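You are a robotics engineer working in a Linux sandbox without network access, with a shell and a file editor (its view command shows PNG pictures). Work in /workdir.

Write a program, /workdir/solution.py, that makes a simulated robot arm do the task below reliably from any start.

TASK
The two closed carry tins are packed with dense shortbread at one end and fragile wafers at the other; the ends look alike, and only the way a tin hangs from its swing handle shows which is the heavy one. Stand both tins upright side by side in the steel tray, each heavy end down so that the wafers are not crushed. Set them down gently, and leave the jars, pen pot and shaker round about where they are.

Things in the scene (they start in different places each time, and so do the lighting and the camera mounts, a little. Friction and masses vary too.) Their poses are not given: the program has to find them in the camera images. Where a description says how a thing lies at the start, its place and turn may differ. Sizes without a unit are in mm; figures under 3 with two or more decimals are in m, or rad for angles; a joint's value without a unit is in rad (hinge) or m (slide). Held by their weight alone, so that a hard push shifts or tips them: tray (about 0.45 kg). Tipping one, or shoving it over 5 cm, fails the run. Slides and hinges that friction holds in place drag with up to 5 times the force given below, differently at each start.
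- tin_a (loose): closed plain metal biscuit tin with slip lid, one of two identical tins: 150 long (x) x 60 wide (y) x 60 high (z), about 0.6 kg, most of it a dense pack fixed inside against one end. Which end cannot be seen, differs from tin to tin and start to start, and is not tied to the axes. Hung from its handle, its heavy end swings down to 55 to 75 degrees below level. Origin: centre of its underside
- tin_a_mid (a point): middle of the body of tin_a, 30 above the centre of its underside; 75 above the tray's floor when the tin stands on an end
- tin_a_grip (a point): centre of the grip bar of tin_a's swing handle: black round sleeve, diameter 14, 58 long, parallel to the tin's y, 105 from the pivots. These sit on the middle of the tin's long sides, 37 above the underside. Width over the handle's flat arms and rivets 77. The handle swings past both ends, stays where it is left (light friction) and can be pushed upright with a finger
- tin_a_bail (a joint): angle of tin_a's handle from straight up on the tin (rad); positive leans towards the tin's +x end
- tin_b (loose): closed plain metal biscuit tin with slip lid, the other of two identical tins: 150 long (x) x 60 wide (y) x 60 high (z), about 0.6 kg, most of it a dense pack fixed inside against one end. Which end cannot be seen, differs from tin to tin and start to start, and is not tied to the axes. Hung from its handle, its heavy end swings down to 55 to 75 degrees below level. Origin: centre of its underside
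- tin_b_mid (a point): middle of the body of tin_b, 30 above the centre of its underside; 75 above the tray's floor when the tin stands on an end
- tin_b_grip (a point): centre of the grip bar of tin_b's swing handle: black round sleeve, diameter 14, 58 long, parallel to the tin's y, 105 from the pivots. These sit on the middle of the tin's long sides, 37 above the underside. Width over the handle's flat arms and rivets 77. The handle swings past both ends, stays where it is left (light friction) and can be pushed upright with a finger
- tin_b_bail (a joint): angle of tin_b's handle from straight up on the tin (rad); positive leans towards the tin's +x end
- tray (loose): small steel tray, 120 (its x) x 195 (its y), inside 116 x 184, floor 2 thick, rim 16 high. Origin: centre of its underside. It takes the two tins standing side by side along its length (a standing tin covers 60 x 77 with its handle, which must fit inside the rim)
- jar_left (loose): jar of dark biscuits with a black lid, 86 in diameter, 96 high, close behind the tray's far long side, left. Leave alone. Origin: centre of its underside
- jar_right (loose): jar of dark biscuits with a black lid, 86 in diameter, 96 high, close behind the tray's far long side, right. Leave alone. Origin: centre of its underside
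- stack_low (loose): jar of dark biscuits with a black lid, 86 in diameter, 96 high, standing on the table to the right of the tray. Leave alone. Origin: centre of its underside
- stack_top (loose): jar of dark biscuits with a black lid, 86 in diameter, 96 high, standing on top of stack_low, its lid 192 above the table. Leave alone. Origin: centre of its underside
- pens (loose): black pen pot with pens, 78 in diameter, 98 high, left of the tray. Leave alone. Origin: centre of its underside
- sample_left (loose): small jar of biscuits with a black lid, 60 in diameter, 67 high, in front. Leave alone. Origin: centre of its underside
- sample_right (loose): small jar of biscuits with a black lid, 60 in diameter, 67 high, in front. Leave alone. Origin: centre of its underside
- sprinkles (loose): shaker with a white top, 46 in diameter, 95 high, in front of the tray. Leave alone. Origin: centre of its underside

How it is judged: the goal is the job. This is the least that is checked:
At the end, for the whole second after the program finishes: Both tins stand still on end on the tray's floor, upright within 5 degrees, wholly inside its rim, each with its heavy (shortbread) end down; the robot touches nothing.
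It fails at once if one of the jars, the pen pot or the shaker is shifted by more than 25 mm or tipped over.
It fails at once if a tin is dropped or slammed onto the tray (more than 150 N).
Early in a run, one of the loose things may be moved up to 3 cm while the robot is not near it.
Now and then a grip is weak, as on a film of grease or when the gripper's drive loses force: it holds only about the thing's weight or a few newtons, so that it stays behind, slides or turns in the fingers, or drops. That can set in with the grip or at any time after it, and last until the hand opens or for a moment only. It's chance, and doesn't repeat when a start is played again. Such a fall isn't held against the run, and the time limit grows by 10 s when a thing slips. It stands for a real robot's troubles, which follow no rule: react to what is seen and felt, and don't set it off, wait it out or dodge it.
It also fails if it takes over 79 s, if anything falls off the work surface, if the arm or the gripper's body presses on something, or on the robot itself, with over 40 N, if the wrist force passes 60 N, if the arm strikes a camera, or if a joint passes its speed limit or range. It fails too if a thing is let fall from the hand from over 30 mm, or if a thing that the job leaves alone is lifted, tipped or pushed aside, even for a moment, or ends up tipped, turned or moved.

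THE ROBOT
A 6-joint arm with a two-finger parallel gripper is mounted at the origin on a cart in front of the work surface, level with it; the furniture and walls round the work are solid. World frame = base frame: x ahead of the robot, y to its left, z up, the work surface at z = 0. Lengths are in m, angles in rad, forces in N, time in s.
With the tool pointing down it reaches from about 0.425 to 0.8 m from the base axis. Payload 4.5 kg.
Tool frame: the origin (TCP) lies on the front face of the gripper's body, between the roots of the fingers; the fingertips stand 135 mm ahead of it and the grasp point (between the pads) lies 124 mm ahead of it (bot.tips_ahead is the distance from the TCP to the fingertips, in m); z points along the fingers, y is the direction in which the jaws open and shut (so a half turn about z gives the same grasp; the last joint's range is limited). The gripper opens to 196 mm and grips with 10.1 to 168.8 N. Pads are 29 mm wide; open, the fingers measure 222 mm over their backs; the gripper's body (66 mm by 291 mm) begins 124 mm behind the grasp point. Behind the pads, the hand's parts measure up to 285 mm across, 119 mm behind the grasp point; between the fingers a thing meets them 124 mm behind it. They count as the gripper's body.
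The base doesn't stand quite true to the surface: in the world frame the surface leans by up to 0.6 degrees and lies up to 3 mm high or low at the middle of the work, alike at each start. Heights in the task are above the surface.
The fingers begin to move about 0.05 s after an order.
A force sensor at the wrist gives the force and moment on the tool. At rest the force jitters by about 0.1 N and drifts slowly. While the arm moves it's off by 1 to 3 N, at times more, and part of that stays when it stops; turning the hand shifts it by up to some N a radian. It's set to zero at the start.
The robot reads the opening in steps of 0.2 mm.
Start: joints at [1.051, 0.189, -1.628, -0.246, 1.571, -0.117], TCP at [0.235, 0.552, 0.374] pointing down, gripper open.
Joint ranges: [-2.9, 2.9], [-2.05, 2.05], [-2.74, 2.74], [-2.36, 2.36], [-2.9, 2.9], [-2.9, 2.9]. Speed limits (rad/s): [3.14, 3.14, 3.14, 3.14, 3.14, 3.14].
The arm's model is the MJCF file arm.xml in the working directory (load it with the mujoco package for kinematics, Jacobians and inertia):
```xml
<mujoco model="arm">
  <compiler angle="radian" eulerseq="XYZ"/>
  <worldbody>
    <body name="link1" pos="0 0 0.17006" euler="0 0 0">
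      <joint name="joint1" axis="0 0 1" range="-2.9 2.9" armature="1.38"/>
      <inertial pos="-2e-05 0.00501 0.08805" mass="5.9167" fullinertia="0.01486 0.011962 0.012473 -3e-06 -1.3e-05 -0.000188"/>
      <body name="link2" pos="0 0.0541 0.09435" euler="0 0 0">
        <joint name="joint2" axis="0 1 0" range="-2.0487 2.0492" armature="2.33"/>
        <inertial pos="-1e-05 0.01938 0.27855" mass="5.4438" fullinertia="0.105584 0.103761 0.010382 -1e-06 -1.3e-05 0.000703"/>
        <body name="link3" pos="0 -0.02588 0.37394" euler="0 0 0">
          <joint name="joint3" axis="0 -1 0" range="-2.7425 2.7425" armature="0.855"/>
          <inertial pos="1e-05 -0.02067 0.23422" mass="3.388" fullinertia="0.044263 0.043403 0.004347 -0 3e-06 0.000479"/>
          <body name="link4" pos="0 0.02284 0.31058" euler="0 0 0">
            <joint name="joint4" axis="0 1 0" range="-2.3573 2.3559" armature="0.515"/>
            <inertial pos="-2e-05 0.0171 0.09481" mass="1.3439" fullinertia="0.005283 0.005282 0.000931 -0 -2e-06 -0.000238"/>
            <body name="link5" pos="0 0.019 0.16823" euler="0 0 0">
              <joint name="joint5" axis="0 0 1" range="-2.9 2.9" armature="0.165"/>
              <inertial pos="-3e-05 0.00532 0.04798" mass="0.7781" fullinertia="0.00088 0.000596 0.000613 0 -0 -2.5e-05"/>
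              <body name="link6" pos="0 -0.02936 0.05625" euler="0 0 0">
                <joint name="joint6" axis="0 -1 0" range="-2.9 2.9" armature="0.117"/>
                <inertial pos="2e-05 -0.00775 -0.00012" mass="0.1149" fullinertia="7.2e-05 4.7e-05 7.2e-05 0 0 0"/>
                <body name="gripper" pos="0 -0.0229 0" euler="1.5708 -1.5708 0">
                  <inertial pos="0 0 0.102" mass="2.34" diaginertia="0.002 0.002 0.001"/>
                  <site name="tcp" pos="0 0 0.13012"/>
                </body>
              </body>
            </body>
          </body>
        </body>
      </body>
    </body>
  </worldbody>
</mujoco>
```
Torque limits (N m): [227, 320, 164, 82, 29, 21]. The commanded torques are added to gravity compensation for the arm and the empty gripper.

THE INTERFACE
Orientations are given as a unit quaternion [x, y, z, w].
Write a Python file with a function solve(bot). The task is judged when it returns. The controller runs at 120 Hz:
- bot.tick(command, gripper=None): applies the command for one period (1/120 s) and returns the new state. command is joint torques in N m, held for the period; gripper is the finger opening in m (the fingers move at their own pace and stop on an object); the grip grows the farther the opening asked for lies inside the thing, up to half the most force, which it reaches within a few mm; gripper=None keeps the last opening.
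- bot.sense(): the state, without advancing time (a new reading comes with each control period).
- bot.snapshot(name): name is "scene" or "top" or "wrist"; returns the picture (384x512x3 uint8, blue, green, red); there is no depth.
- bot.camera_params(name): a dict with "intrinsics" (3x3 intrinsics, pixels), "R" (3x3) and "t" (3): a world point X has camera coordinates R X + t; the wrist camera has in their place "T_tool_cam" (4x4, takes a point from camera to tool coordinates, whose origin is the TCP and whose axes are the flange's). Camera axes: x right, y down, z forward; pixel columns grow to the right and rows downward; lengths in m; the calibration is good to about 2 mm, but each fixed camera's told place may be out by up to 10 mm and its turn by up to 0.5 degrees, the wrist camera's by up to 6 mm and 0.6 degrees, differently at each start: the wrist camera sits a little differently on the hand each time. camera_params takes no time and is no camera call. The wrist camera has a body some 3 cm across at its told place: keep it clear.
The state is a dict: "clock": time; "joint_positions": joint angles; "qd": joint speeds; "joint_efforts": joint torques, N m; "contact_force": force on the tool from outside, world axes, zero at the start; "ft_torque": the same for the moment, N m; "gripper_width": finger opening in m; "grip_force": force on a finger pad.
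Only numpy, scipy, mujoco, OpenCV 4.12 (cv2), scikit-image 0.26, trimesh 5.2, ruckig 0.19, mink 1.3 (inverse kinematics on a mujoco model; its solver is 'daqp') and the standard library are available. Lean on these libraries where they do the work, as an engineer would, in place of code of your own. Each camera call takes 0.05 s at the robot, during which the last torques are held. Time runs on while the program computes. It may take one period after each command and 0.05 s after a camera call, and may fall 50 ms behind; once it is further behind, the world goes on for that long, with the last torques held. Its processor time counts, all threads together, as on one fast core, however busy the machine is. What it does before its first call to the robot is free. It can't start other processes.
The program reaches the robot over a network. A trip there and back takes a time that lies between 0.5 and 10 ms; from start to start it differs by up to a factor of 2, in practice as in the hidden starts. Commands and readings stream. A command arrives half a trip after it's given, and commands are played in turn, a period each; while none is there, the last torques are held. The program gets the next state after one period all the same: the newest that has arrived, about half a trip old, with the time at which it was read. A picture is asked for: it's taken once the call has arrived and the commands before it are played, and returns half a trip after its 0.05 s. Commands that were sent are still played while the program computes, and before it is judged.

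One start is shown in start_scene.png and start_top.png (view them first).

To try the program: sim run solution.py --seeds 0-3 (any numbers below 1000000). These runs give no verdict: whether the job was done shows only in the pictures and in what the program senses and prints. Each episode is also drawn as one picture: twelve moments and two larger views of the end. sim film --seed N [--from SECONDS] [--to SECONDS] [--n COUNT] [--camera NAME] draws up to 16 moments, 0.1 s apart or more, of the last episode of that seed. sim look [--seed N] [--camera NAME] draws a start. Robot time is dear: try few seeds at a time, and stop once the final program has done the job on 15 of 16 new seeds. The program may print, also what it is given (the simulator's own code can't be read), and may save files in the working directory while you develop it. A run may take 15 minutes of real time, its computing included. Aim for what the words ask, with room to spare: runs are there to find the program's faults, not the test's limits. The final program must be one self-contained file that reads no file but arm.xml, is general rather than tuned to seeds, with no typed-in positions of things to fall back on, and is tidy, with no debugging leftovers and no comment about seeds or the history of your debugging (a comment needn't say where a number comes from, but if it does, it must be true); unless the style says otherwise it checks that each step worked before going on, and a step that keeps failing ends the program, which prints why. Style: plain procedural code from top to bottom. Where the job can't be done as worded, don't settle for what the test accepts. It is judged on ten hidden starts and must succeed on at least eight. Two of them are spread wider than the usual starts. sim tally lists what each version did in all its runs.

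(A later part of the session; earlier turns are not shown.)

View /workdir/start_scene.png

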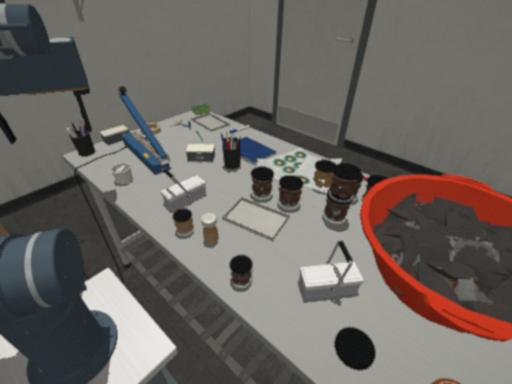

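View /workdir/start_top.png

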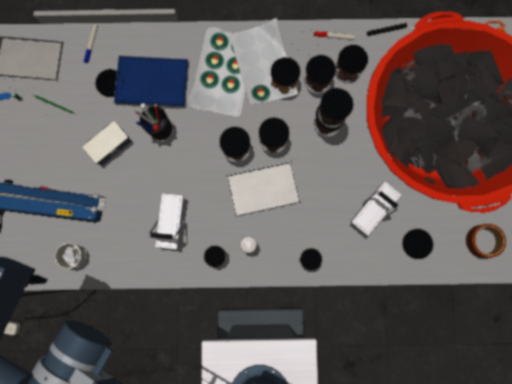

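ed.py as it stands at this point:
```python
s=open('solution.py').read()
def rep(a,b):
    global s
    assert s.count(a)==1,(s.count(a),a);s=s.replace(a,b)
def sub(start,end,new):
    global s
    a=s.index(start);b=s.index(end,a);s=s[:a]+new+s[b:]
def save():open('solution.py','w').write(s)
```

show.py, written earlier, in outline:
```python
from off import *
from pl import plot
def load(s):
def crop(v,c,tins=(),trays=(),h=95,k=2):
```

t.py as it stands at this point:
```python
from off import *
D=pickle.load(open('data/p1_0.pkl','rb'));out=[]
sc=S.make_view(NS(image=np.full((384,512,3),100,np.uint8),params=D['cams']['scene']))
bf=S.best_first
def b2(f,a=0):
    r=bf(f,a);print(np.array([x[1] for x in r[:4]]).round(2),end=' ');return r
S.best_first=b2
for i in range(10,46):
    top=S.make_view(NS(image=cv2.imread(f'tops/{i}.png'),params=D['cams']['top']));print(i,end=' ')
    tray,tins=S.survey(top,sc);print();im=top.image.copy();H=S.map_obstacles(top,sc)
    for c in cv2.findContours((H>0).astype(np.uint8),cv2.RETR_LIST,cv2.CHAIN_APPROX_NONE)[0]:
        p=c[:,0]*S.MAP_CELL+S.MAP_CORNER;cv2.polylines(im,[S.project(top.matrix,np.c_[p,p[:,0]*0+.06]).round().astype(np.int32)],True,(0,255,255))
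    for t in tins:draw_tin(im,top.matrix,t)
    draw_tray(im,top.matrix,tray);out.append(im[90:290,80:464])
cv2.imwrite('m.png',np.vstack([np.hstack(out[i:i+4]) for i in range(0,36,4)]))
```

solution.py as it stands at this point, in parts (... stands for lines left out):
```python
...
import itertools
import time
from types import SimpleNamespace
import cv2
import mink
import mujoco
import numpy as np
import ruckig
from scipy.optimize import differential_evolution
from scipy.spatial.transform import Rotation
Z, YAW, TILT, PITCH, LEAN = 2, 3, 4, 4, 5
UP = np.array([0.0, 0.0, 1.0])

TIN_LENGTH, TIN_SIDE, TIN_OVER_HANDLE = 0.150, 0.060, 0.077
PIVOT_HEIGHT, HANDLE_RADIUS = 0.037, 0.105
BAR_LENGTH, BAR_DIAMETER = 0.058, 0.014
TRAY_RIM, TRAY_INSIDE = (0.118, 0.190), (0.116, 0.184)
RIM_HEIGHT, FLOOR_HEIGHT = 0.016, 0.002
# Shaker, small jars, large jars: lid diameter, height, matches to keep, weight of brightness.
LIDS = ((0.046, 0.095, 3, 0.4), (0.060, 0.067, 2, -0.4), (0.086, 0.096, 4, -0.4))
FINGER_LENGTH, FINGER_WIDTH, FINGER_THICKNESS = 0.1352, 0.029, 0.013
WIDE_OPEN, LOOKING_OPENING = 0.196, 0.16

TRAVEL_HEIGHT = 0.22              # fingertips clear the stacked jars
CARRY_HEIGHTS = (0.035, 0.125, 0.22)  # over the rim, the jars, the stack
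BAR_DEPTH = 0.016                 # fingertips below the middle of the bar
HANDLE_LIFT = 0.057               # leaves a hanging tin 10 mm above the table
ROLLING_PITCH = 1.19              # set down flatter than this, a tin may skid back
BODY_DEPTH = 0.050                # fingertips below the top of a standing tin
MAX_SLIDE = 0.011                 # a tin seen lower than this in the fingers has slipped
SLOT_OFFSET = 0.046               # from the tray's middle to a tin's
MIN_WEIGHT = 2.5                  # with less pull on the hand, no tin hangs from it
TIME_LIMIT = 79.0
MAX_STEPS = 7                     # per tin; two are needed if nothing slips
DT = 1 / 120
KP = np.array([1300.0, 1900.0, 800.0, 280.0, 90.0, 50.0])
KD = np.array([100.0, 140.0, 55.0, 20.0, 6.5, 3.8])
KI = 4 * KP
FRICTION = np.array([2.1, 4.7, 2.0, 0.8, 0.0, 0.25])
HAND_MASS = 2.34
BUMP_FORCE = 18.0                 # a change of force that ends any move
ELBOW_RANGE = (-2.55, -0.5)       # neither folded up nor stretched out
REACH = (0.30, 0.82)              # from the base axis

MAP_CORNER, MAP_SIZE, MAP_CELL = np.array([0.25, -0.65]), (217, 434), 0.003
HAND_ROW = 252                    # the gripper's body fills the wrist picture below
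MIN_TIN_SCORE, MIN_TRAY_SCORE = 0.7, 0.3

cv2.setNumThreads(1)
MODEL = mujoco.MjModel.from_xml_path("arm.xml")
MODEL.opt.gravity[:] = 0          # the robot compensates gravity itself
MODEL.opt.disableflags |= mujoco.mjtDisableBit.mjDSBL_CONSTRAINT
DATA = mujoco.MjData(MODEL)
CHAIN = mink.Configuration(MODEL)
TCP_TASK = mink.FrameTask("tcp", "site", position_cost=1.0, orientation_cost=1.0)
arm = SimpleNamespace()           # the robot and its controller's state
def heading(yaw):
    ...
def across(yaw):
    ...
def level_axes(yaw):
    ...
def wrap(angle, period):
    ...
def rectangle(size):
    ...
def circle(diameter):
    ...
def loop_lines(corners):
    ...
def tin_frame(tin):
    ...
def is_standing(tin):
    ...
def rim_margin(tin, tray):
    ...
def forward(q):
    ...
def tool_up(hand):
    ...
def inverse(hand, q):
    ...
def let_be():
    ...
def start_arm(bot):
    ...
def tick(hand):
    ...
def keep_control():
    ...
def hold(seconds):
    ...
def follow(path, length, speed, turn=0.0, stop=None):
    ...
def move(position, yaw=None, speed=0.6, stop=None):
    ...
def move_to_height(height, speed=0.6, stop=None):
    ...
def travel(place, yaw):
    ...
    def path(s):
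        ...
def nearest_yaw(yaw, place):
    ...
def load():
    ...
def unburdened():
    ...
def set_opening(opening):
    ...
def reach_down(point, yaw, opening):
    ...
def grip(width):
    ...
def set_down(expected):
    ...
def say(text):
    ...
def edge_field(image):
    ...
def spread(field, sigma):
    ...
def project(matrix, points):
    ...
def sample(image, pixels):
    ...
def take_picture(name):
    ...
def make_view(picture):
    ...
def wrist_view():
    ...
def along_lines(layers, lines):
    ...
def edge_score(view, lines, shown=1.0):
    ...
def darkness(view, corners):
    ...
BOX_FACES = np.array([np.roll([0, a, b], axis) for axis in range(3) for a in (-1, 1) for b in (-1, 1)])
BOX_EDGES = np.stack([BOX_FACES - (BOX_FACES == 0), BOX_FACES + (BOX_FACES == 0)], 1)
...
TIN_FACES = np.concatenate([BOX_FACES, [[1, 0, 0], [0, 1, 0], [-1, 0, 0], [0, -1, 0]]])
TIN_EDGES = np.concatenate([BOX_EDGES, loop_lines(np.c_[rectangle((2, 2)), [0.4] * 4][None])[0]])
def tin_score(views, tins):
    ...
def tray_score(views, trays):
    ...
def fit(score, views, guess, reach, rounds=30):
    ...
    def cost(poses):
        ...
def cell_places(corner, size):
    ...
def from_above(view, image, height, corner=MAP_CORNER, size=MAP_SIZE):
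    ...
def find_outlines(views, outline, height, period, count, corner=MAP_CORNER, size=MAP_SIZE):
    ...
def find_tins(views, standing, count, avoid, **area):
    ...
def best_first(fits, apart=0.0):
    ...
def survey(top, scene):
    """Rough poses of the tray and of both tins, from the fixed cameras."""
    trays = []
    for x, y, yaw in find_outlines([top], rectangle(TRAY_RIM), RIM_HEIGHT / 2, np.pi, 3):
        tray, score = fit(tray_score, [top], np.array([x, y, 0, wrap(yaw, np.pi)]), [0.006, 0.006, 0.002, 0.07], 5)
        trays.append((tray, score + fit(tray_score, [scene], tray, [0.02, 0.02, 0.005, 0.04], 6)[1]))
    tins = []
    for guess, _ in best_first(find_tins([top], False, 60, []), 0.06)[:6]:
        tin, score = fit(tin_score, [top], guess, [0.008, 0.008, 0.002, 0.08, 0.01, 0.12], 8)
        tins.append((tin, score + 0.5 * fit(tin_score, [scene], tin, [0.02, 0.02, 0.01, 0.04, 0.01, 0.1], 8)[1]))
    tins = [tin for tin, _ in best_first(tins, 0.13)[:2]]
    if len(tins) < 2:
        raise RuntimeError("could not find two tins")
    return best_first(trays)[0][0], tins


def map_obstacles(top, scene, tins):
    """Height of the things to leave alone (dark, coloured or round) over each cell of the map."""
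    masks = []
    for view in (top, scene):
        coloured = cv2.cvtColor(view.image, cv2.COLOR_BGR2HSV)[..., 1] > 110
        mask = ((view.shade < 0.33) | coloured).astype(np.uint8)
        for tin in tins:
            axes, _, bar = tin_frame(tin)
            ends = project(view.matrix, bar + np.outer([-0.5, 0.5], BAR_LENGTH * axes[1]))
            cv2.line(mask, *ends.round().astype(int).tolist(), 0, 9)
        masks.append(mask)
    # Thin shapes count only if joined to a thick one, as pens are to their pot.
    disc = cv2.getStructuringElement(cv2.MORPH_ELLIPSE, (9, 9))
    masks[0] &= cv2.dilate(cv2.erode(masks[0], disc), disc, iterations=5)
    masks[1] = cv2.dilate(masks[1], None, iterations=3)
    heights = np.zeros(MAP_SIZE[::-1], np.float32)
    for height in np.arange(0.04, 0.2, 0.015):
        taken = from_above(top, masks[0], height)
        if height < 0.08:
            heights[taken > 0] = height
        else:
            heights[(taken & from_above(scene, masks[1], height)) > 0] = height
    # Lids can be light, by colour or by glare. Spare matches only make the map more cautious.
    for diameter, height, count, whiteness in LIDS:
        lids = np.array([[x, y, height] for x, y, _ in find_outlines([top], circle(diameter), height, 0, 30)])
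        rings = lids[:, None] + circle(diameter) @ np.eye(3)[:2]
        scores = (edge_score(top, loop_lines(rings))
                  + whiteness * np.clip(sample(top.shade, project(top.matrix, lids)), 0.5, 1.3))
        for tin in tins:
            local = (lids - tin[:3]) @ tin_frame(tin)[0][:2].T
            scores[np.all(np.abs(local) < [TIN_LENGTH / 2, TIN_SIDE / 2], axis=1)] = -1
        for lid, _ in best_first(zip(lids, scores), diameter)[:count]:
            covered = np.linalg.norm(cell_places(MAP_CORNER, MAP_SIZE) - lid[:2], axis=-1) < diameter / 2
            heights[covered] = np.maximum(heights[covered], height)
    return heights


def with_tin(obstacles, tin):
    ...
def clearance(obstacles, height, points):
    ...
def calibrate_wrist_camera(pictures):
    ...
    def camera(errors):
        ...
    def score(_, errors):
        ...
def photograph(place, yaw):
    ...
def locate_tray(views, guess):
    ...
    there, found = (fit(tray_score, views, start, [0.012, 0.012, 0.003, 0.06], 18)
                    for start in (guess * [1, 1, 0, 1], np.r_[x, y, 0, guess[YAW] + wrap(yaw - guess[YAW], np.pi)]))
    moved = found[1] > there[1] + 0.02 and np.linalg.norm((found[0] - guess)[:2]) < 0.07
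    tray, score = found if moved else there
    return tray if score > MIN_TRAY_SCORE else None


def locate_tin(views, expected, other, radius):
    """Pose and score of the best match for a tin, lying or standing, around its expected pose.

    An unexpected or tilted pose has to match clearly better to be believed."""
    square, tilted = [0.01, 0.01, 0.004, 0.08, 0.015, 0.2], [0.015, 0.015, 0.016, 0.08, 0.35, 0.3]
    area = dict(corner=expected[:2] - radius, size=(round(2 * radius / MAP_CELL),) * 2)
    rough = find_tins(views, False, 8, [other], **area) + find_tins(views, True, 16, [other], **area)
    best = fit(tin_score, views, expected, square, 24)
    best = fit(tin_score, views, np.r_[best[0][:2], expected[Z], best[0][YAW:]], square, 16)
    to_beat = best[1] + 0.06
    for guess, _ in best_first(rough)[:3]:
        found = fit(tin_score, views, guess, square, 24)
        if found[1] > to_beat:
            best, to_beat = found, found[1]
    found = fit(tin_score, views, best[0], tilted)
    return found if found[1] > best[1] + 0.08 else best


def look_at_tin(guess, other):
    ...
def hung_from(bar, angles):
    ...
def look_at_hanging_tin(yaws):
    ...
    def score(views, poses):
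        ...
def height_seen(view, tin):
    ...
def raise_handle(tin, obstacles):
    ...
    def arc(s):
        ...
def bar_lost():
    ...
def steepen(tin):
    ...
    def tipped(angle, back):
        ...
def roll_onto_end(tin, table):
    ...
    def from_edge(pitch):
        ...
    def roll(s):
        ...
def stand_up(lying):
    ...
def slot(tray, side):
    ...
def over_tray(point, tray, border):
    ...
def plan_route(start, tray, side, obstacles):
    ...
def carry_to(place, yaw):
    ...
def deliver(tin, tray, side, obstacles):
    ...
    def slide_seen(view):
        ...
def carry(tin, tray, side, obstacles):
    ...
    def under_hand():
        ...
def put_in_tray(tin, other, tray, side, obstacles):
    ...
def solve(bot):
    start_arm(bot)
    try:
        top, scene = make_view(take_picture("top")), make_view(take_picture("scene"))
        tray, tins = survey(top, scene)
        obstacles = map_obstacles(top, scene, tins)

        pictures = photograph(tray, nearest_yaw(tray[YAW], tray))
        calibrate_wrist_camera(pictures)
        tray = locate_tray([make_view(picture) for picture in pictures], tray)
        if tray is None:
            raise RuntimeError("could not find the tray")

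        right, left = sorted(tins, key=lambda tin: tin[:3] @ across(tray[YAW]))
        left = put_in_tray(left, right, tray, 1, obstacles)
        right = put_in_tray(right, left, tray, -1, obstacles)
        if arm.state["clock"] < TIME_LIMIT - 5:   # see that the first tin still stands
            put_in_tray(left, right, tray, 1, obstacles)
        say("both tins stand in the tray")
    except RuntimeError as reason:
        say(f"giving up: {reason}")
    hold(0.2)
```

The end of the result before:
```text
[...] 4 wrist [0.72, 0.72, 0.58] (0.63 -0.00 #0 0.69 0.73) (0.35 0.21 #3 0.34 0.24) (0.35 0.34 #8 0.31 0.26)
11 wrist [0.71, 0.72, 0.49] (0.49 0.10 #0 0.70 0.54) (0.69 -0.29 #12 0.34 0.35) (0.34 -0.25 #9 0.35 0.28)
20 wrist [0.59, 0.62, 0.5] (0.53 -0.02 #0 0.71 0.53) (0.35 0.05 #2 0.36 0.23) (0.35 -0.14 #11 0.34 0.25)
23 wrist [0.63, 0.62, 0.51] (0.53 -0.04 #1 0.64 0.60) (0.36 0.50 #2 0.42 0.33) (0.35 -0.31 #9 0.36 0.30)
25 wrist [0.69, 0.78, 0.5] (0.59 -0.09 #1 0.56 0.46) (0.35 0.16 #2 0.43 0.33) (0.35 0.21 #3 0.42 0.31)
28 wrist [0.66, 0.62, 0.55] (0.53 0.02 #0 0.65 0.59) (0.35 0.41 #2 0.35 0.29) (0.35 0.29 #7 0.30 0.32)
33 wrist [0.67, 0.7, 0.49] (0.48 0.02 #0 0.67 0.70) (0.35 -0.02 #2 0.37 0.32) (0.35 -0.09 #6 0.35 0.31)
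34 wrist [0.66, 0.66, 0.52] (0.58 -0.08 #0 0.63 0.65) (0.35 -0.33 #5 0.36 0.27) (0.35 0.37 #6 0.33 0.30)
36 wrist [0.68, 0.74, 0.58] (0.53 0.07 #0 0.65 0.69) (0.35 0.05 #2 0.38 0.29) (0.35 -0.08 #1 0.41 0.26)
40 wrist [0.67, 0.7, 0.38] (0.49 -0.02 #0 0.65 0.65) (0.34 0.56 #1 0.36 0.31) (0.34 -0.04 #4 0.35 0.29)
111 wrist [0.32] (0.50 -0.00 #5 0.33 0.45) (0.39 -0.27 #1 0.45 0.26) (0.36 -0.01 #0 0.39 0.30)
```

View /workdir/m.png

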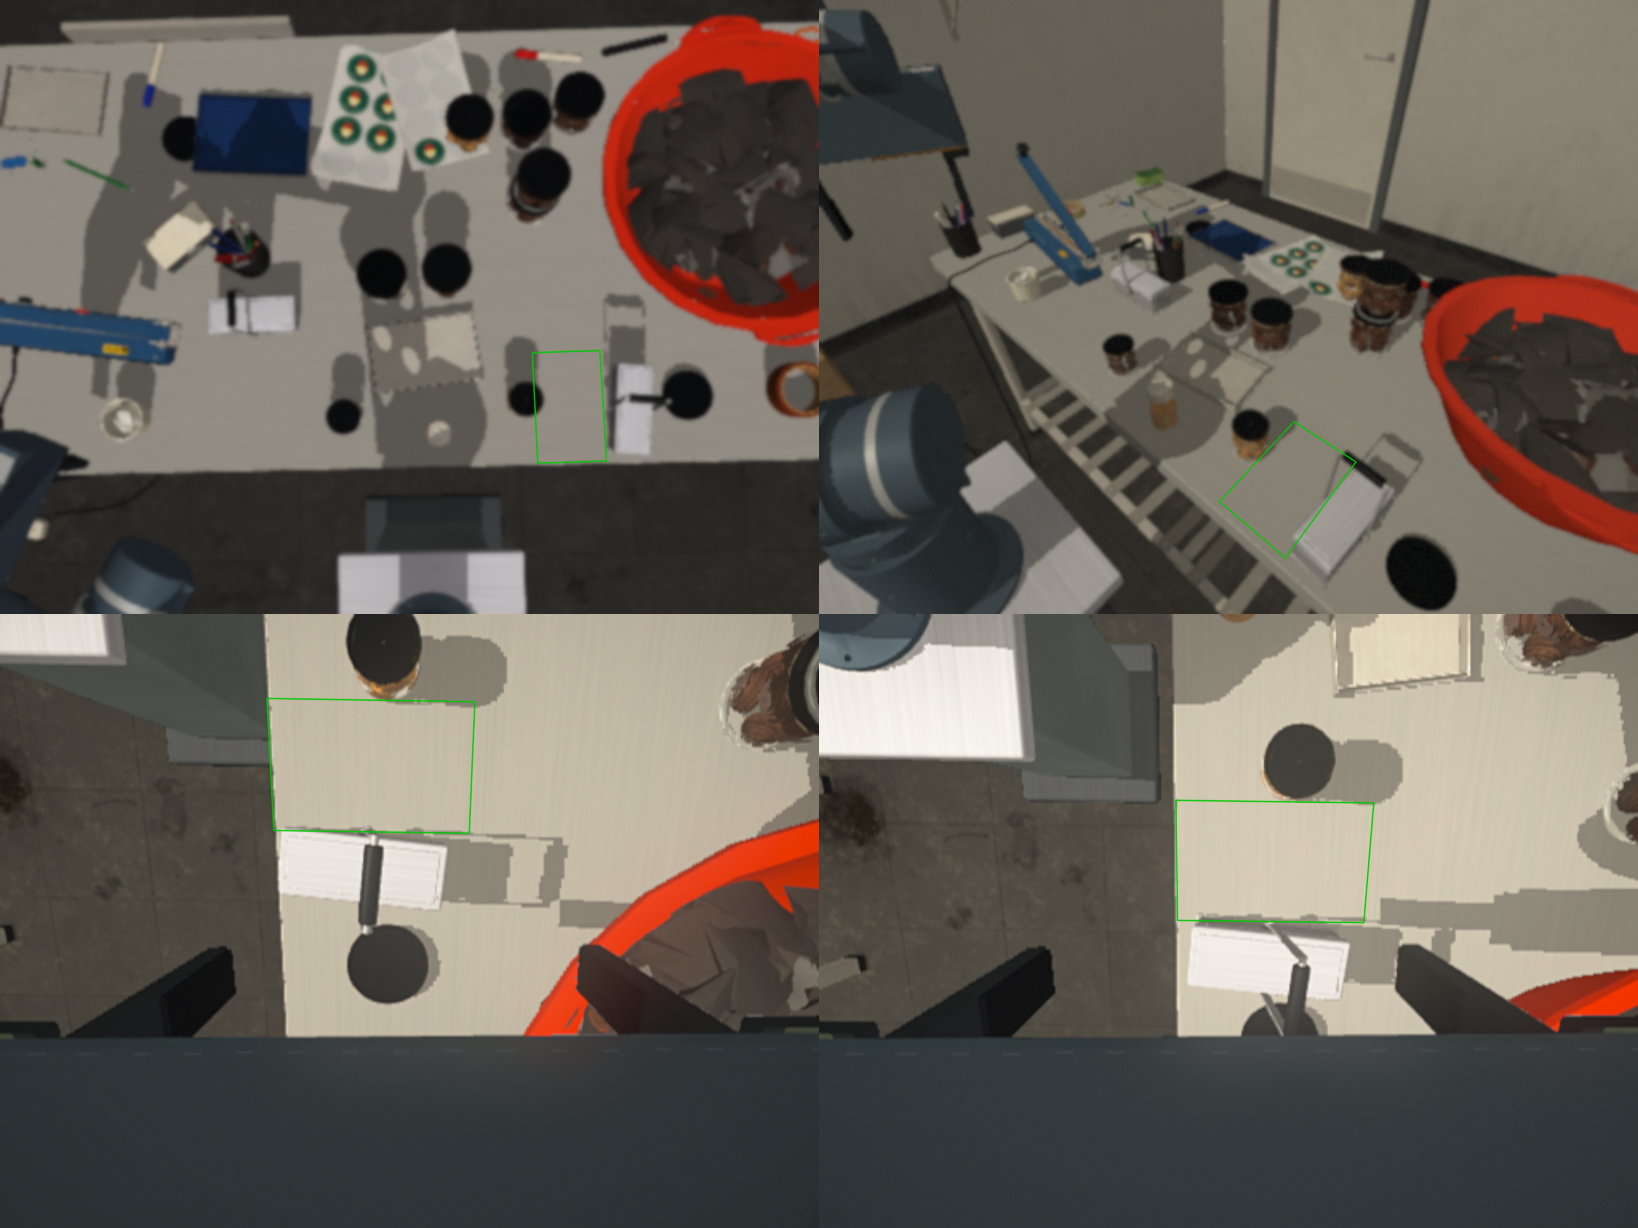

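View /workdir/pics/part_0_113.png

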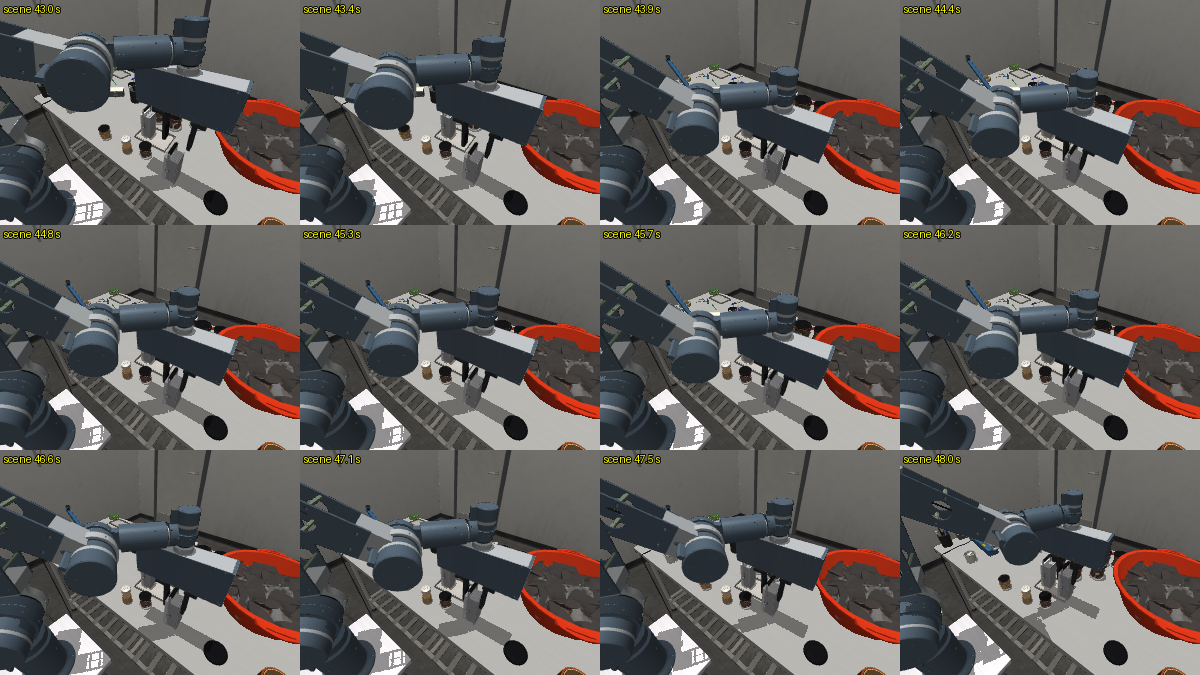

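```bash
cd /workdir; python - <<'E'
from ed import *
sub('    """Rough poses of the tray and','    tins = []','''    """Rough poses, from the fixed cameras, of the likeliest trays and of both tins."""
    trays = []
    for x, y, yaw in find_outlines([top], rectangle(TRAY_RIM), RIM_HEIGHT / 2, np.pi, 24):
        tray, score = fit(tray_score, [top], np.array([x, y, 0, wrap(yaw, np.pi)]), [0.006, 0.006, 0.002, 0.07], 4)
        score += fit(tray_score, [scene], tray, [0.02, 0.02, 0.005, 0.04], 5)[1]
        # Two black jar lids are close behind the tray's far side.
        behind = tray[:3] + (rectangle((0.04, 0.16))[[0, 3, 1, 2]] + [0.125, 0]) @ level_axes(tray[YAW]) + 0.096 * UP
        trays.append((tray, score + 0.5 * darkness(top, behind[None]).mean()))
''')
rep("    return best_first(trays)[0][0], tins","    return [tray for tray, _ in best_first(trays, 0.05)[:4]], tins")
rep("= 0.7, 0.3\n","= 0.7, 0.46\n")
rep('''def locate_tin(''','''def confirm_tray(candidates):
    """Look closely at each candidate in turn, and return the first that really is the tray."""
    for rank, guess in enumerate(candidates):
        pictures = photograph(guess, nearest_yaw(guess[YAW], guess))
        if rank == 0:
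            calibrate_wrist_camera(pictures)
        tray = locate_tray([make_view(picture) for picture in pictures], guess)
        if tray is not None:
            return tray
    raise RuntimeError("could not find the tray")


def locate_tin(''')
sub("        tray, tins = survey","        right, left =",'''        trays, tins = survey(top, scene)
        obstacles = map_obstacles(top, scene, tins)
        tray = confirm_tray(trays)

''')
sub("        rings = lids","        for tin in tins:\n            local",'''        ring = circle(diameter) @ np.eye(3)[:2]
        on, around = (np.median(sample(top.shade, project(top.matrix, lids[:, None] + size * ring)), axis=1)
                      for size in (0.5, 1.7))
        scores = (edge_score(top, loop_lines(lids[:, None] + ring))
                  + whiteness * np.clip(on / np.maximum(around, 0.5), 0.5, 1.3))
''')
rep("(0.046, 0.095, 3, 0.4)","(0.046, 0.095, 4, 0.4)")
save()
E
cat > t5.py <<'E'
from show import *
bf=S.best_first
def b2(f,a=0):
    r=bf(f,a)
    if a==.05:print(np.array([x[1] for x in r[:2]]).round(2),end=' ')
    return r
S.best_first=b2
D0=pickle.load(open('data/p1_0.pkl','rb'));out=[]
blank=S.make_view(NS(image=np.full((384,512,3),100,np.uint8),params=D0['cams']['scene']))
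for i in [111,0,1,2]+list(range(10,46)):
    if i in(111,0,1,2):top,sc=load(i)[1][:2]
    else:top,sc=S.make_view(NS(image=cv2.imread(f'tops/{i}.png'),params=D0['cams']['top'])),blank
    trays,tins=S.survey(top,sc);im=top.image.copy();H=S.map_obstacles(top,sc,tins)
    for c in cv2.findContours((H>0).astype(np.uint8),cv2.RETR_LIST,cv2.CHAIN_APPROX_NONE)[0]:
        p=c[:,0]*S.MAP_CELL+S.MAP_CORNER;cv2.polylines(im,[S.project(top.matrix,np.c_[p,p[:,0]*0+.08]).round().astype(np.int32)],True,(255,0,255))
    for t in tins:draw_tin(im,top.matrix,t)
    draw_tray(im,top.matrix,trays[0]);out.append(im[100:290,80:464])
sheet(out,'m.png')
E
python t5.py
```

View /workdir/m.png

```text
[1.16 0.8 ] [1.54 1.02] [1.68 0.71] [1.69 0.66] [0.95 0.53] [1.02 0.78] [1.   0.48] [1.06 0.42] [0.94 0.67] [0.99 0.4 ] [0.97 0.41] [0.97 0.49] [0.91 0.44] [0.93 0.46] [1.09 0.54] [0.9  0.49] [0.89 0.4 ] [1.  0.5] [1.16 0.5 ] [0.91 0.62] [0.86 0.54] [0.96 0.4 ] [1.01 0.41] [0.97 0.42] [1.01 0.57] [1.09 0.42] [0.95 0.44] [1.07 0.7 ] [0.9  0.51] [0.9  0.62] [1.  0.5] [0.92 0.42] [0.93 0.39] [0.98 0.43] [1.01 0.53] [0.79 0.57] [0.89 0.52] [1.04 0.5 ] [1.05 0.66] [0.95 0.79]
```

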